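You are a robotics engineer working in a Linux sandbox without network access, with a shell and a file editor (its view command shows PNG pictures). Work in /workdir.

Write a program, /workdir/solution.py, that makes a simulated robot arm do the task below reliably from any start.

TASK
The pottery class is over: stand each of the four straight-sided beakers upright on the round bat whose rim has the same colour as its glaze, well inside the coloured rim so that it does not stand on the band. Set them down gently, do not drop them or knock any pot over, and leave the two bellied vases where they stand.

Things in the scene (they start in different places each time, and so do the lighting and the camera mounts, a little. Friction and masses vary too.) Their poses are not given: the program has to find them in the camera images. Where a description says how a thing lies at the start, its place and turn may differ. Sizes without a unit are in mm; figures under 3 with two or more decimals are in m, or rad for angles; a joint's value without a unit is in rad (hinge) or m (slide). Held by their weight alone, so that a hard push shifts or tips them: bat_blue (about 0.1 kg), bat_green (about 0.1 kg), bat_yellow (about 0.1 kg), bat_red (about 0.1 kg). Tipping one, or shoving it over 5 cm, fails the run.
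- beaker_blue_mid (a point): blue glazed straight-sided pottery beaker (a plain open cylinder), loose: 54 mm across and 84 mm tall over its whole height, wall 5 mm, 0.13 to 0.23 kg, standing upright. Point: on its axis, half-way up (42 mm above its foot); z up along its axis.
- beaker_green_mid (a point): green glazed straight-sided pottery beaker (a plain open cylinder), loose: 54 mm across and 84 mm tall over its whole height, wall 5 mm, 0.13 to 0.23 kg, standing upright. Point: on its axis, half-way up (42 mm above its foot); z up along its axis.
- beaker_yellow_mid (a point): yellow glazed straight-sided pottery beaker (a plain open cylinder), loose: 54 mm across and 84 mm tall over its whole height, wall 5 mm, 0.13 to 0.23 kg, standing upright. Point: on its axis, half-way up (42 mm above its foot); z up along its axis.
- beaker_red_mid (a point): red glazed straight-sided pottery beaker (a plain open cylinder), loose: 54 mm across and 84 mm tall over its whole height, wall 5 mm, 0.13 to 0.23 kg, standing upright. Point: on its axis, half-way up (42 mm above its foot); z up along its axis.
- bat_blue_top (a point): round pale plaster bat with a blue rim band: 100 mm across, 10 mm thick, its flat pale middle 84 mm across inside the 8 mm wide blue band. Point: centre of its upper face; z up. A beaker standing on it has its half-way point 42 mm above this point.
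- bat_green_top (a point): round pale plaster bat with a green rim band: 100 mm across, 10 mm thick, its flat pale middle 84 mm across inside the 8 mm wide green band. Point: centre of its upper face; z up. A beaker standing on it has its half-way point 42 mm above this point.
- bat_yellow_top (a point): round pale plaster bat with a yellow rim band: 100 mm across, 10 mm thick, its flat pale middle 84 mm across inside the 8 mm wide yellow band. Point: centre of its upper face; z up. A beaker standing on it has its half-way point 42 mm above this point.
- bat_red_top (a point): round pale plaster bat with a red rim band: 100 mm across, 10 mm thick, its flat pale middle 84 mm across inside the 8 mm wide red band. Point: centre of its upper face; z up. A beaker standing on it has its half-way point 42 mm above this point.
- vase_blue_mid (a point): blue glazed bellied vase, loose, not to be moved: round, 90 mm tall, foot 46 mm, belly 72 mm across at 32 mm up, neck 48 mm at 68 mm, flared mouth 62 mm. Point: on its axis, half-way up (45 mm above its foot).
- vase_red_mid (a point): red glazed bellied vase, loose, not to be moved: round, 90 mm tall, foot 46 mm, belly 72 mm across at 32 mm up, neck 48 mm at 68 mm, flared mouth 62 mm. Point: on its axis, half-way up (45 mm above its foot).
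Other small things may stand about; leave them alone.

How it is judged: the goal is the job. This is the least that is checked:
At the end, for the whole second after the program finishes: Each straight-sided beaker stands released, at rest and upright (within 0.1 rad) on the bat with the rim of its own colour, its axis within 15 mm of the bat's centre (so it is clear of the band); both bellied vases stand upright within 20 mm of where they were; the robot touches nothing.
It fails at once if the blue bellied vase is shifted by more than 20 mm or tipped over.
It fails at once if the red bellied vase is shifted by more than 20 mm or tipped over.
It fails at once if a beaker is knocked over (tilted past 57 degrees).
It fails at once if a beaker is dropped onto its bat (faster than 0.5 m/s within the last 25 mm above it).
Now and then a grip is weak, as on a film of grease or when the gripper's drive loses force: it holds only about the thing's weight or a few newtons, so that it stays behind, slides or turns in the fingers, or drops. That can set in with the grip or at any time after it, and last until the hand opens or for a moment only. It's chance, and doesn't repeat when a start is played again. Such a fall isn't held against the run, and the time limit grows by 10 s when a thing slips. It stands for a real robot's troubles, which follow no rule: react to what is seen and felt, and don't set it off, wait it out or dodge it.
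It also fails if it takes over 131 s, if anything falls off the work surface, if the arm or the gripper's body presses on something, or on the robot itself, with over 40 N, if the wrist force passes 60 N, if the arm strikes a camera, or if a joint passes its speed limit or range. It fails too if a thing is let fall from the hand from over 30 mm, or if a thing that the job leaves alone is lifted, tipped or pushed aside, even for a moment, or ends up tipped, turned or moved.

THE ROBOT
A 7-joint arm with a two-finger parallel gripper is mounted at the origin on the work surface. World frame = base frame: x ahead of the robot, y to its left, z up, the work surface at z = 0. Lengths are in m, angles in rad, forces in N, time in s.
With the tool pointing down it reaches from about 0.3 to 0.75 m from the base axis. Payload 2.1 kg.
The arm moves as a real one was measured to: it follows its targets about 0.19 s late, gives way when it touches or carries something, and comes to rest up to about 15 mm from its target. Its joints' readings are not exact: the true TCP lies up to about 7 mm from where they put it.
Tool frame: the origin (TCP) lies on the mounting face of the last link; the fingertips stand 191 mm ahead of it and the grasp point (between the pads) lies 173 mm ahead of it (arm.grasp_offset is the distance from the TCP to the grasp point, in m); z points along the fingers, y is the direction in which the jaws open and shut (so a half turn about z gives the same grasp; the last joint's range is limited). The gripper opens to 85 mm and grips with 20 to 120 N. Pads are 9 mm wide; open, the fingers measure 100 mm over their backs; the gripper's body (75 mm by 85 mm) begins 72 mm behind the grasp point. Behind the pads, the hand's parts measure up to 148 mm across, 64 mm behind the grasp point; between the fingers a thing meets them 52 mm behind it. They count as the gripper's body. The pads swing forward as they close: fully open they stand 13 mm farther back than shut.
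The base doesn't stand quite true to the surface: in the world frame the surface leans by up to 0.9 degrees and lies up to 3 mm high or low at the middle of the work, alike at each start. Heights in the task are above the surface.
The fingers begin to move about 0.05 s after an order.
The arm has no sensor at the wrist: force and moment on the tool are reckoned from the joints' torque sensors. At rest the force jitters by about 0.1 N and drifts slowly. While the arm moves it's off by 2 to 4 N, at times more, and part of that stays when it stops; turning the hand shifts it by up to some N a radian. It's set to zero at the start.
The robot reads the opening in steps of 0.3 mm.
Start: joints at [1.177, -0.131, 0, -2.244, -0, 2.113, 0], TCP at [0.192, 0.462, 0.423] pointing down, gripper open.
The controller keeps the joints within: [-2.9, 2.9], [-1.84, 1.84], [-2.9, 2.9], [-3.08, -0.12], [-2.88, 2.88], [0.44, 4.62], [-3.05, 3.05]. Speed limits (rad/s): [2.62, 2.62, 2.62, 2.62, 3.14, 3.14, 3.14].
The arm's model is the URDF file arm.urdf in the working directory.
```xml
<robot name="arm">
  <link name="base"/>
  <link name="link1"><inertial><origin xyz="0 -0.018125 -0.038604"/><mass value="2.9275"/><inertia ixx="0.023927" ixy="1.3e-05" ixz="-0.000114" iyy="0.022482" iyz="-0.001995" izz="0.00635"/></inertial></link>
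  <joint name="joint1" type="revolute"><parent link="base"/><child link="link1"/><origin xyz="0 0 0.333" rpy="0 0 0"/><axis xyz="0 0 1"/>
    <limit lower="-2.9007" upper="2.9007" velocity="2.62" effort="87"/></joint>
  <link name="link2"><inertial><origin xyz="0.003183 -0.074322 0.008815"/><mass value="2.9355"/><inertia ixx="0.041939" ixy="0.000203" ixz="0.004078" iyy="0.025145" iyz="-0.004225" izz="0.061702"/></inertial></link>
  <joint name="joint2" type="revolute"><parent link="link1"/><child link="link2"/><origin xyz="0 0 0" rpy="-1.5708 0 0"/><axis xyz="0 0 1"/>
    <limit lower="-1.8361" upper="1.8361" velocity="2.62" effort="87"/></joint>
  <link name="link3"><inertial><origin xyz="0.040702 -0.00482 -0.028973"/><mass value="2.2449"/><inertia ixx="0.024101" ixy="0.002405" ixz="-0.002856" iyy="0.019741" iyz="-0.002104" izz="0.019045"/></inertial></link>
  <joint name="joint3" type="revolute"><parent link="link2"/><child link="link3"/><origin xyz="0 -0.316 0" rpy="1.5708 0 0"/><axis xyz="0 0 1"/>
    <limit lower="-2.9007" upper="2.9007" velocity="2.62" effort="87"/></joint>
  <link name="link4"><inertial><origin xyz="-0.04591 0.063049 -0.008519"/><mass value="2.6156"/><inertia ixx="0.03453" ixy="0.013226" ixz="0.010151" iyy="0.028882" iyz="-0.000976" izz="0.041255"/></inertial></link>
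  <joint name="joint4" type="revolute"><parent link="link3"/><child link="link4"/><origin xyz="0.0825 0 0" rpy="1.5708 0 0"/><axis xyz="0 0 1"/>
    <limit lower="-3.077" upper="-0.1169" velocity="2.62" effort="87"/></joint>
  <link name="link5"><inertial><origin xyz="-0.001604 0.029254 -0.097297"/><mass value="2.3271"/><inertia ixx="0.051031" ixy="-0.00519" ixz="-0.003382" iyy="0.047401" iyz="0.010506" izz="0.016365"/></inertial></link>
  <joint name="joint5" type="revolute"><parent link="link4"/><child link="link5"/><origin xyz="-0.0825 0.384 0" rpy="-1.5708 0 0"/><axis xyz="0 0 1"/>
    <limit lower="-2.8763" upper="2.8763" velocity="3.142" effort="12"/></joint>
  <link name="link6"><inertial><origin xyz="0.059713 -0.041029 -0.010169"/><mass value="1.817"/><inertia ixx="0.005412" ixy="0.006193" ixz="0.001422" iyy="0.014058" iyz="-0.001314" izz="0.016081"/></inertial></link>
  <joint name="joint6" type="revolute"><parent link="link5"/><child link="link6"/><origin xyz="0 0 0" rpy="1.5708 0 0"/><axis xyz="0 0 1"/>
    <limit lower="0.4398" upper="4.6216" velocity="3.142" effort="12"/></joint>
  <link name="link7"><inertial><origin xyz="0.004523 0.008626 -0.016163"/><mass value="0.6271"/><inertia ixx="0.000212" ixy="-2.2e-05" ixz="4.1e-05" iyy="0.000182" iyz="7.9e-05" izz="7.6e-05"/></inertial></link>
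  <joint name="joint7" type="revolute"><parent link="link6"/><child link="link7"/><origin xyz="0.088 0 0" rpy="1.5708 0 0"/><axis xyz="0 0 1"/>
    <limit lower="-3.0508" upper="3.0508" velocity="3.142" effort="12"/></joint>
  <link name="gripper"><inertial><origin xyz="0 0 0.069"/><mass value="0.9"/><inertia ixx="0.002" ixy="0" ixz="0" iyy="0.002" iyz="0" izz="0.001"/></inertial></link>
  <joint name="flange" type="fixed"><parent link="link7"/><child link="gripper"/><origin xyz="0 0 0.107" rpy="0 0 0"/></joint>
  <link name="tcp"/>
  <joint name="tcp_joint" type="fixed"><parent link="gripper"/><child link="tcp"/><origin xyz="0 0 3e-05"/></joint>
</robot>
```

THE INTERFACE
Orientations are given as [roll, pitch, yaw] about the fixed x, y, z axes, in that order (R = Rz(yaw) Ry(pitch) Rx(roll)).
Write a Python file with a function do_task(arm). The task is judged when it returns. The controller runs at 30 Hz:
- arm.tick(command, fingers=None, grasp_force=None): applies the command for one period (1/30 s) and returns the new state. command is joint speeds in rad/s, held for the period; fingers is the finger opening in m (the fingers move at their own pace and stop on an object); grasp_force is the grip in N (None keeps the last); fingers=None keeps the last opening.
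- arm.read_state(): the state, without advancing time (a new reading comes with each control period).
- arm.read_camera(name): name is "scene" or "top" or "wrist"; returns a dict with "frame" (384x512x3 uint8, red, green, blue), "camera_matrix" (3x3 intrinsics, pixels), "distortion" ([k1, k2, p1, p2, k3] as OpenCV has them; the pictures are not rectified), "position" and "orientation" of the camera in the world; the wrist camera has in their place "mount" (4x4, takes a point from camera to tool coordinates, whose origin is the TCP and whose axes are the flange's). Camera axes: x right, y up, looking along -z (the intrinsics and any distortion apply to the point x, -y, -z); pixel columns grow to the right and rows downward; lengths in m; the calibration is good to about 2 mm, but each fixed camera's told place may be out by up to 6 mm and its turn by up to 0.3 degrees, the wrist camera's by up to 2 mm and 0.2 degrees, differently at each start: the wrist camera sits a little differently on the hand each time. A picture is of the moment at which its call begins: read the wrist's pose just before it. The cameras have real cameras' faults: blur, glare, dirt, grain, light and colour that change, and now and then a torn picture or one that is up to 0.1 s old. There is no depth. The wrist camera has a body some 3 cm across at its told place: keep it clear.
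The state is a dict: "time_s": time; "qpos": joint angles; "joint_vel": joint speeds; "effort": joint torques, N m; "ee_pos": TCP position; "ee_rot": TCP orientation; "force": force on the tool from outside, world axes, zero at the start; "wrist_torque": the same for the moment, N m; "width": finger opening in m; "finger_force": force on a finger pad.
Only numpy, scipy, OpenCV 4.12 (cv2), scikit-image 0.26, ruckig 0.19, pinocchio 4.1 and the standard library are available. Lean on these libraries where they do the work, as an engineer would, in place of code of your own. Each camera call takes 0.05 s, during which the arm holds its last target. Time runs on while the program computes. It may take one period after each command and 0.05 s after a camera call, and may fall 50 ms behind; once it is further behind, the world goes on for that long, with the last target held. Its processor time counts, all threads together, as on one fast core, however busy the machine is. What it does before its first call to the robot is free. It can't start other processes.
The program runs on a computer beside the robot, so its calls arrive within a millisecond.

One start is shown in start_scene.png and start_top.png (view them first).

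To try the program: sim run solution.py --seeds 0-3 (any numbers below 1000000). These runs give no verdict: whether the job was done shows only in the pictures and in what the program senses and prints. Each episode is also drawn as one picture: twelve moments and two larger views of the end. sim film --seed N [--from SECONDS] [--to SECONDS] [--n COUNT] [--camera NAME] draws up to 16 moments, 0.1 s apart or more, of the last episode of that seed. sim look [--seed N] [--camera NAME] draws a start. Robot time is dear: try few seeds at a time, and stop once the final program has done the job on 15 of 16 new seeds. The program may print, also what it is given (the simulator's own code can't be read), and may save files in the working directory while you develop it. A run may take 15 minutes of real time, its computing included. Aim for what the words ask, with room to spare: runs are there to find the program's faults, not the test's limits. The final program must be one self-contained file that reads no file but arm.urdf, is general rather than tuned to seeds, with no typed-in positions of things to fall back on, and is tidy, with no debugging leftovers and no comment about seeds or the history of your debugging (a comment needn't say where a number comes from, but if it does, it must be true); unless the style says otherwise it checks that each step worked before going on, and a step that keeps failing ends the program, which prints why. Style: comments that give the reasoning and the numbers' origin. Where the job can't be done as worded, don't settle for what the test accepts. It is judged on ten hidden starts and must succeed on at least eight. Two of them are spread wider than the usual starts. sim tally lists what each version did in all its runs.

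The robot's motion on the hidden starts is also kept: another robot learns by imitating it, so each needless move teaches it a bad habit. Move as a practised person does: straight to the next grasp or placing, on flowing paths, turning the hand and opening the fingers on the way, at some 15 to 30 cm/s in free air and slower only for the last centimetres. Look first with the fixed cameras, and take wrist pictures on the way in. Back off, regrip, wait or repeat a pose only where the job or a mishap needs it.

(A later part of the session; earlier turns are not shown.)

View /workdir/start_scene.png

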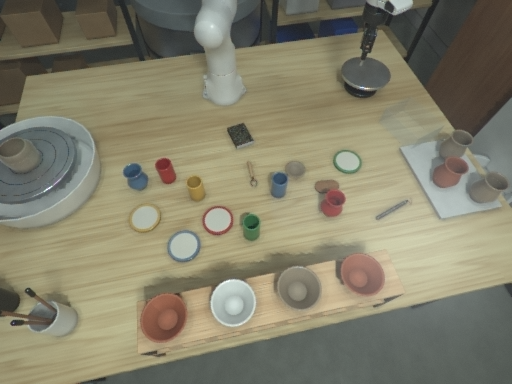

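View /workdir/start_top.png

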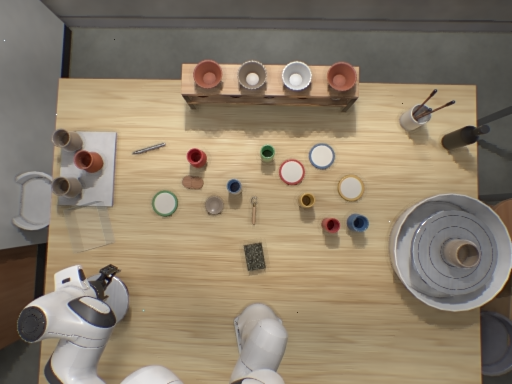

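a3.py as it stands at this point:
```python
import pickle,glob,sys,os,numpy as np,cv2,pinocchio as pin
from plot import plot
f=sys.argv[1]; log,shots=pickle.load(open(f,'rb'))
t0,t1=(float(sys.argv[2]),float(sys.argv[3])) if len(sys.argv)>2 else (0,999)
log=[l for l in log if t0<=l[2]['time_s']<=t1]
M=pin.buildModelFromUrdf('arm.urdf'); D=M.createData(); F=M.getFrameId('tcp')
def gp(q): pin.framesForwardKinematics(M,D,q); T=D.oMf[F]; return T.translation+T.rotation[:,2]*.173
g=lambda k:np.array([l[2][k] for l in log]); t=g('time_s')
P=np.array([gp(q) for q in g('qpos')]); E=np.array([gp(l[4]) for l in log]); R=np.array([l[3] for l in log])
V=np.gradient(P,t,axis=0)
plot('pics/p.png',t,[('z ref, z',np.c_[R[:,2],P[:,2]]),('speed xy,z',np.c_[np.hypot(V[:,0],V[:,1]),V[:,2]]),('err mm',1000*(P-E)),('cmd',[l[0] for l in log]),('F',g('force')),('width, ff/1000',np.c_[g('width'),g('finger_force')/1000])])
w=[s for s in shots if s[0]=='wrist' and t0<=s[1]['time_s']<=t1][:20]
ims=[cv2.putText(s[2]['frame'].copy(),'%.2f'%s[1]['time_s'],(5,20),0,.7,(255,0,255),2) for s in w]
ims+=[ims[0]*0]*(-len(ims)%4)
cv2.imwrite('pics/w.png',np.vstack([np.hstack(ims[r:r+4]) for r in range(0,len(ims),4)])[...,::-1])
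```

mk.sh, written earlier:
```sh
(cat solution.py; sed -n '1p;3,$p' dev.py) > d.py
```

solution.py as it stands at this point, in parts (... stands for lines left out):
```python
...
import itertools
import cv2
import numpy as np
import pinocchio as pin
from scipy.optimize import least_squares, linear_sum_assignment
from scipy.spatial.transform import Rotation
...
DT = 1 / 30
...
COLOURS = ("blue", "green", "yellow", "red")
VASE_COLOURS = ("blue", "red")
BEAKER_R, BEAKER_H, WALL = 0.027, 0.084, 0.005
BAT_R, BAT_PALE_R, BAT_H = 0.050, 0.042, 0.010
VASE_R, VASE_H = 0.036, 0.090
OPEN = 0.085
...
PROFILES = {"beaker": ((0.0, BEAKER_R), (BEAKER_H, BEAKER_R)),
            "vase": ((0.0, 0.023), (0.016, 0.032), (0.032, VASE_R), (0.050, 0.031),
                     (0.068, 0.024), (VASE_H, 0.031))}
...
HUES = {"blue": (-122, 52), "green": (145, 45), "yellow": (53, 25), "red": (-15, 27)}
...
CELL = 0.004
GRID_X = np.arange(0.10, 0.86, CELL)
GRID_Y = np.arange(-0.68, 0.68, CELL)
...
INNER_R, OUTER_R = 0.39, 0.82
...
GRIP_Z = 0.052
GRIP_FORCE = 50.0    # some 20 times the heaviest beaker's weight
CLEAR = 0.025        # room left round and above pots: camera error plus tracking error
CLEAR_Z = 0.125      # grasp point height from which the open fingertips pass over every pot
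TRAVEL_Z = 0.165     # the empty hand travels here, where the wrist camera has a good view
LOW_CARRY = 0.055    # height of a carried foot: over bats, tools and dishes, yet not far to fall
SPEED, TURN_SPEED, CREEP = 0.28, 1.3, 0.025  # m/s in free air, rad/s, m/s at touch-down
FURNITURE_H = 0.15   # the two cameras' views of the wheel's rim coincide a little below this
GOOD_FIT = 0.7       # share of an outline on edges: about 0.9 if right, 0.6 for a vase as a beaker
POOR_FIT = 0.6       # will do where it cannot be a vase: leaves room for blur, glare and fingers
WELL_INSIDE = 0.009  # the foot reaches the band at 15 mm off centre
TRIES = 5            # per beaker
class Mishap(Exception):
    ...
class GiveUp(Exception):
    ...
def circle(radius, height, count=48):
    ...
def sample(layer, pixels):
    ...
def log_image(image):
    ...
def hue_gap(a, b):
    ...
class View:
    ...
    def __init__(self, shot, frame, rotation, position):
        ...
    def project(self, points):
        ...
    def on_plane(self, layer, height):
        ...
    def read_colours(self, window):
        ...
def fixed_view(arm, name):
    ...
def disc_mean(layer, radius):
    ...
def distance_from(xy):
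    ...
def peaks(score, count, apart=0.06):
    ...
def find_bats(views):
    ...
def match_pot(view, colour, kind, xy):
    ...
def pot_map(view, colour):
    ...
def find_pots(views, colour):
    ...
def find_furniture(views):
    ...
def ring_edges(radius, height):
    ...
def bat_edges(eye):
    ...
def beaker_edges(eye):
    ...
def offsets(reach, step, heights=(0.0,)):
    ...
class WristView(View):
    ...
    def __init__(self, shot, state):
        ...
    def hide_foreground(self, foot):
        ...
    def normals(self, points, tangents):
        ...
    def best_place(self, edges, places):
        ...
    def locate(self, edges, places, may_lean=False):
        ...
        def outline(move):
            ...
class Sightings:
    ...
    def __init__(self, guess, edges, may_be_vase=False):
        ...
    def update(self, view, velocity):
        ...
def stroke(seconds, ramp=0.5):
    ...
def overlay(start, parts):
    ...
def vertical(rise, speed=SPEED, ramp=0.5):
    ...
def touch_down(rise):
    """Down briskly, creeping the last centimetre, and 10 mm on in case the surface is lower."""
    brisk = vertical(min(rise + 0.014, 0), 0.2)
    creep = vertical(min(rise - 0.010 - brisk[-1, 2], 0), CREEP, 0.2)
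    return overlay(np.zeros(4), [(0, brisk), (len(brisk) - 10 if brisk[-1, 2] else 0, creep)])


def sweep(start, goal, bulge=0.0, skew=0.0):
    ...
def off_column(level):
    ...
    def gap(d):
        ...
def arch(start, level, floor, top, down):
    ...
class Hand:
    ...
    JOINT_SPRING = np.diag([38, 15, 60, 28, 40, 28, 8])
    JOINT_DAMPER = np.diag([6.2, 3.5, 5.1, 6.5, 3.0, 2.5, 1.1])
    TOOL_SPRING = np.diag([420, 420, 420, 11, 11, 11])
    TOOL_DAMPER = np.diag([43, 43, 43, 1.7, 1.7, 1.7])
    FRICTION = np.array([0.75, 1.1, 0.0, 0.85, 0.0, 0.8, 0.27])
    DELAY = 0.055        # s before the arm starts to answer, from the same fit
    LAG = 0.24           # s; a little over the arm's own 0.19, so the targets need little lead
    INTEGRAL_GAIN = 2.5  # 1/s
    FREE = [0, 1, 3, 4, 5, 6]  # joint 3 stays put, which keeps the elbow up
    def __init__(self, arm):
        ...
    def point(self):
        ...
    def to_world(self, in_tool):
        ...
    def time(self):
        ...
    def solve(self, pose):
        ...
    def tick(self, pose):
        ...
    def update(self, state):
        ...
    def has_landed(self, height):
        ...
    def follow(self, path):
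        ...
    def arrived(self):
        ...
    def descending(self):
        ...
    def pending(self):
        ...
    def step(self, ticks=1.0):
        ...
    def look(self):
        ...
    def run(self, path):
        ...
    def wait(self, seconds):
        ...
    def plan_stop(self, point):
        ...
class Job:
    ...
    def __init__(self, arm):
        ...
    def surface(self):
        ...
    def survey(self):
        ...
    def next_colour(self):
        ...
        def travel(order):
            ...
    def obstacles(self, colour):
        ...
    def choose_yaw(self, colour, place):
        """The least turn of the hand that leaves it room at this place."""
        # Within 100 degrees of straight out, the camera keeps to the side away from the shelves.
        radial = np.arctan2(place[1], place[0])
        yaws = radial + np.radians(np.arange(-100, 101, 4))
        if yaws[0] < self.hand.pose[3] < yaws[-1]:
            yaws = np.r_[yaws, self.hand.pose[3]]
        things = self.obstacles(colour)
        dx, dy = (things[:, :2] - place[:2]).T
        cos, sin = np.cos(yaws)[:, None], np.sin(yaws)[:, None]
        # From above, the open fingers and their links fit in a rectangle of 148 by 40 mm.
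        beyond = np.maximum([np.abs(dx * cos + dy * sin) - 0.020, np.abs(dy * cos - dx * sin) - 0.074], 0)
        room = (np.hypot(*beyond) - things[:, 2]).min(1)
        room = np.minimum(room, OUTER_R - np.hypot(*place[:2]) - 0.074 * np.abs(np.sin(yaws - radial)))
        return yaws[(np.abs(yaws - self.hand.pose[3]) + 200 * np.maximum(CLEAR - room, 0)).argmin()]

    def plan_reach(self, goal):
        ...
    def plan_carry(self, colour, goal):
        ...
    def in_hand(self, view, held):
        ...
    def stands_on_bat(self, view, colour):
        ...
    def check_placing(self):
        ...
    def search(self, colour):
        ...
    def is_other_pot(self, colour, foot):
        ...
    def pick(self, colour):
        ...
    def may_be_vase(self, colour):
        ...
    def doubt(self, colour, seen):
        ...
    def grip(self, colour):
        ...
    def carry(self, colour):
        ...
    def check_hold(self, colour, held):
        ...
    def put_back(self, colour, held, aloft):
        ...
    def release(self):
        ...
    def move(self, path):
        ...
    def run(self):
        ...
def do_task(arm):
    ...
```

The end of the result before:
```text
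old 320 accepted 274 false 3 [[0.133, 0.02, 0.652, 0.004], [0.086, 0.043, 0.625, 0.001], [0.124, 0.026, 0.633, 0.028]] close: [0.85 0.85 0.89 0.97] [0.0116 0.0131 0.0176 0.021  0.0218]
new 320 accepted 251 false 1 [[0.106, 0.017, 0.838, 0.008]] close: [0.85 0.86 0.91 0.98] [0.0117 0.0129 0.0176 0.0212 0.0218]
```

```bash
cd /workdir; md5sum solution.py; sim run solution.py --seeds 2000-2007 > f2.txt; cat > sum.sh <<'E'
awk '/^seed.*(ran|fail|stop)/{printf "\n%s ",$0;next} /peaks/{sub(/.*: \{/,"");printf "%s | ",$0;next} /stands [0-9]/{printf "%s ",$5;next} /printed|drawn/{next} {printf "[%s] ",$0}' $1; echo
E
sh sum.sh f2.txt
```

```text
288c66c65f07d1302c1d1f0752b9afc0  solution.py

seed 2000: ran (26.57 s, 0.18 s of it while the program computed) 'wrist_N': 12.08, 'joint_speed': 0.34} | 0.8 2.1 2.1 1.2 [    All four beakers stand on their bats.] 
seed 2001: ran (27.27 s, 0.19 s of it while the program computed) 'wrist_N': 11.82, 'joint_speed': 0.32} | 2.1 2.6 2.0 2.1 [    All four beakers stand on their bats.] 
seed 2002: ran (26.72 s, 0.19 s of it while the program computed) 'wrist_N': 11.51, 'joint_speed': 0.38} | 2.3 3.2 2.8 0.7 [    All four beakers stand on their bats.] 
seed 2003: ran (23.64 s, 0.19 s of it while the program computed) 'wrist_N': 25.07, 'joint_speed': 0.43} | 4.2 1.3 2.5 1.8 [    All four beakers stand on their bats.] 
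seed 2004: ran (25.73 s, 0.17 s of it while the program computed) 'wrist_N': 11.05, 'joint_speed': 0.39} | 2.5 2.9 0.7 2.7 [    All four beakers stand on their bats.] 
seed 2005: ran (25.12 s, 0.22 s of it while the program computed) 'wrist_N': 17.03, 'joint_speed': 0.42} | 2.1 1.7 1.4 2.0 [    All four beakers stand on their bats.] 
seed 2006: ran (26.88 s, 0.18 s of it while the program computed) 'wrist_N': 11.79, 'joint_speed': 0.37} | 1.9 1.7 2.4 0.9 [    All four beakers stand on their bats.] 
seed 2007: ran (26.06 s, 0.17 s of it while the program computed) 'wrist_N': 11.13, 'joint_speed': 0.38} | 2.0 2.0 1.5 2.4 [    All four beakers stand on their bats.] [8 run]
```

```bash
cd /workdir; sh mk.sh; sim run d.py --seeds 2003 > o5.txt; grep -v "   fit" o5.txt; python3 a3.py $(grep -o 'data/r_[0-9]*.pkl' o5.txt); cp $(ls -t pics/film_*_2003.png | tail -1) pics/x.png
```

View /workdir/pics/p.png

View /workdir/pics/x.png

```text
seed 2003: ran (25.42 s, 0.16 s of it while the program computed)
  peaks (forces smoothed over 0.04 s; joint_speed as a share of its limit): {'wrist_N': 9.6, 'joint_speed': 0.43}
  printed:
    The red beaker stands 2.1 mm from the centre of its bat.
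    The blue beaker stands 3.2 mm from the centre of its bat.
    The green beaker stands 2.8 mm from the centre of its bat.
    The yellow beaker stands 2.4 mm from the centre of its bat.
    All four beakers stand on their bats.
    log data/r_18043995.pkl
seed 2003 drawn, picture: /workdir/pics/film_58_2003.png
1 run
```

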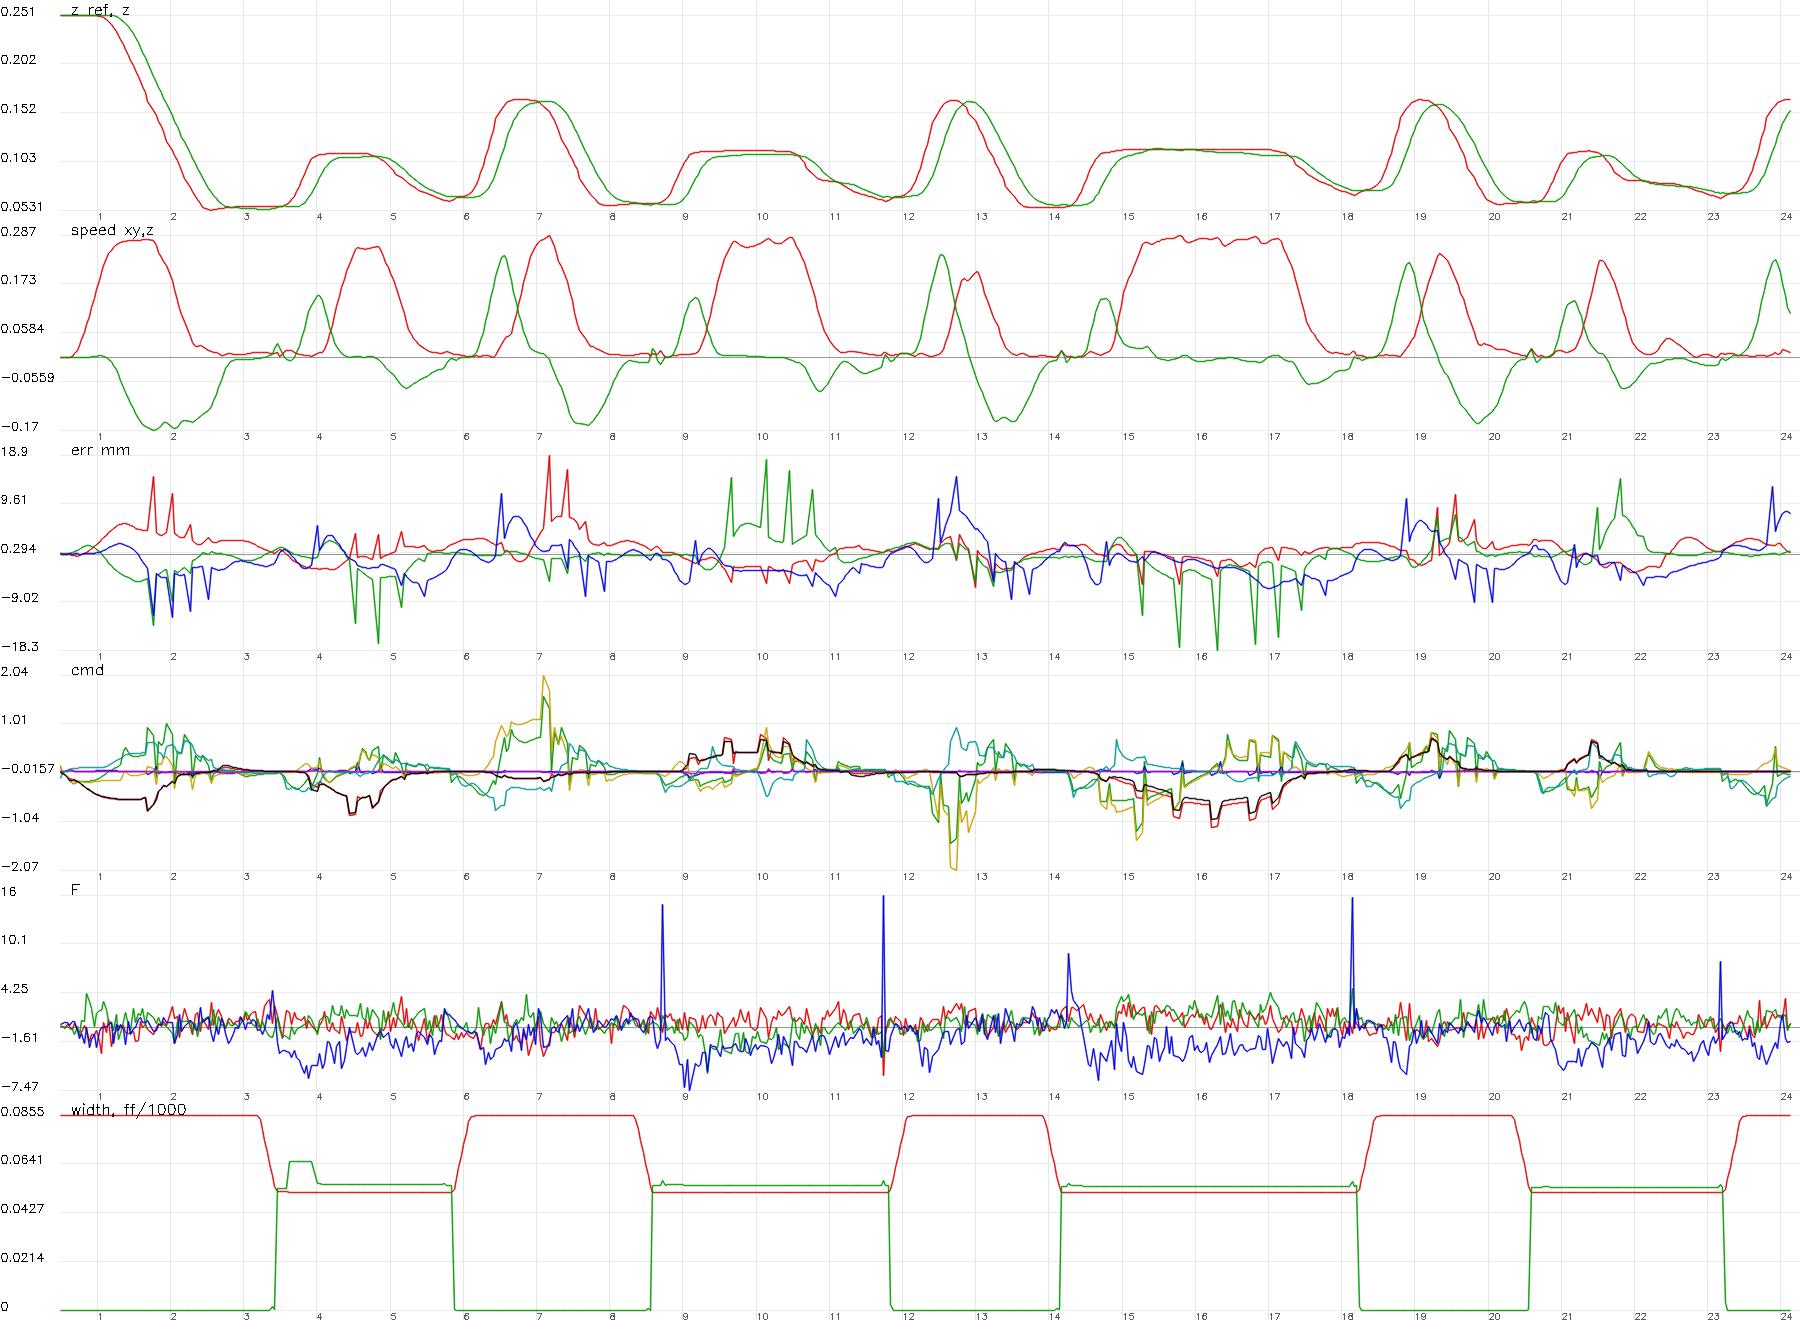

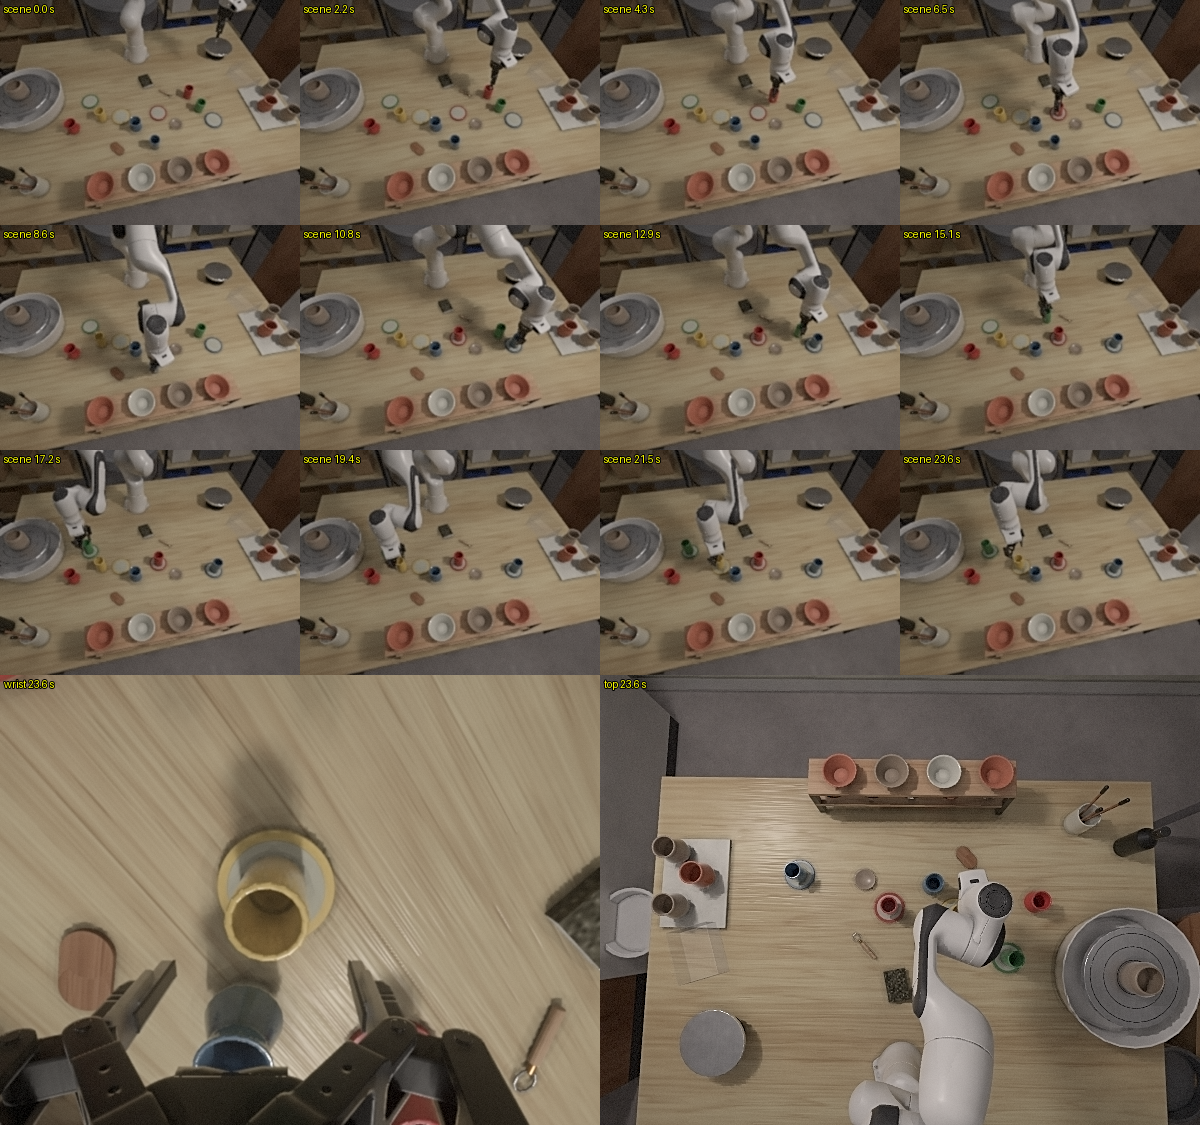

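```bash
cd /workdir; python3 - <<'E'
s=open('solution.py').read()
def rep(a,b):
    global s
    assert s.count(a)==1,(a,s.count(a)); s=s.replace(a,b)
rep('''        room = np.minimum(room, OUTER_R - np.hypot(*place[:2]) - 0.074 * np.abs(np.sin(yaws - radial)))
''','''        # Far out, mind the shelves: in the top view the last link's housing juts out some
        # 90 mm, at 45 degrees to the tool's x axis.
        jut = np.maximum(0.074 * np.abs(np.sin(yaws - radial)), 0.09 * np.cos(yaws - radial - np.pi / 4))
        room = np.minimum(room, OUTER_R + 0.015 - np.hypot(*place[:2]) - jut)
''')
rep("OUTER_R + 0.015 - np","OUTER_R - np")
rep("rise + 0.014, 0)","rise + 0.017, 0)")
rep("creeping the last centimetre, and","creeping the last 17 mm, and")
open('solution.py','w').write(s)
E
OMP_NUM_THREADS=1 python3 plantest.py; md5sum solution.py; sim run solution.py --seeds 3000-3007 > f3.txt; sh sum.sh f3.txt
```

```text
[2.81e-01 2.10e-02 9.00e-03 0.00e+00 4.00e-03 2.28e+01] [4.94e-01 5.90e-02 2.90e-02 3.00e+00 1.00e-02 3.29e+01] [4.0400e-01 2.6000e-02 2.2000e-02 1.3000e+00 6.0000e-03 2.5967e+01] [0.009 0.012 0.014 0.014 0.015 0.015]
ccb3602fe68e19505aab2b6c495d9cd3  solution.py

seed 3000: ran (25.62 s, 0.18 s of it while the program computed) 'wrist_N': 11.03, 'joint_speed': 0.4} | 1.6 3.0 1.3 0.9 [    All four beakers stand on their bats.] 
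seed 3001: ran (28.47 s, 0.18 s of it while the program computed) 'wrist_N': 20.13, 'joint_speed': 0.46} | 1.8 1.4 2.0 1.4 [    All four beakers stand on their bats.] 
seed 3002: ran (34.18 s, 0.19 s of it while the program computed) 'wrist_N': 11.54, 'joint_speed': 0.4} | [    The yellow beaker, at 3.7 s: the grip gave way as it was lifted.] [    The yellow beaker, at 5.1 s: it slipped out of the fingers.] 3.3 2.3 4.2 3.3 [    All four beakers stand on their bats.] 
seed 3003: ran (25.72 s, 0.18 s of it while the program computed) 'wrist_N': 11.02, 'joint_speed': 0.34} | [    The green beaker, at 3.7 s: the grip gave way as it was lifted.] 1.3 1.3 1.6 1.5 [    All four beakers stand on their bats.] 
seed 3004: ran (27.01 s, 0.17 s of it while the program computed) 'wrist_N': 10.49, 'joint_speed': 0.42} | 0.8 0.7 [    The yellow beaker, at 16.2 s: the grip gave way as it was lifted.] 2.3 2.3 [    All four beakers stand on their bats.] 
seed 3005: ran (26.5 s, 0.17 s of it while the program computed) 'wrist_N': 11.33, 'joint_speed': 0.27} | 1.7 1.6 2.5 2.2 [    All four beakers stand on their bats.] 
seed 3006: ran (30.42 s, 0.16 s of it while the program computed) 'wrist_N': 10.18, 'joint_speed': 0.31} | 2.7 2.2 [    The green beaker, at 16.8 s: the grip gave way as it was lifted.] 3.7 3.1 [    All four beakers stand on their bats.] 
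seed 3007: ran (32.0 s, 0.15 s of it while the program computed) 'wrist_N': 12.31, 'joint_speed': 0.33} | 1.1 0.7 2.5 [    The blue beaker, at 25.0 s: the grip gave way as it was lifted.] 1.8 [    All four beakers stand on their bats.] [8 run]
```

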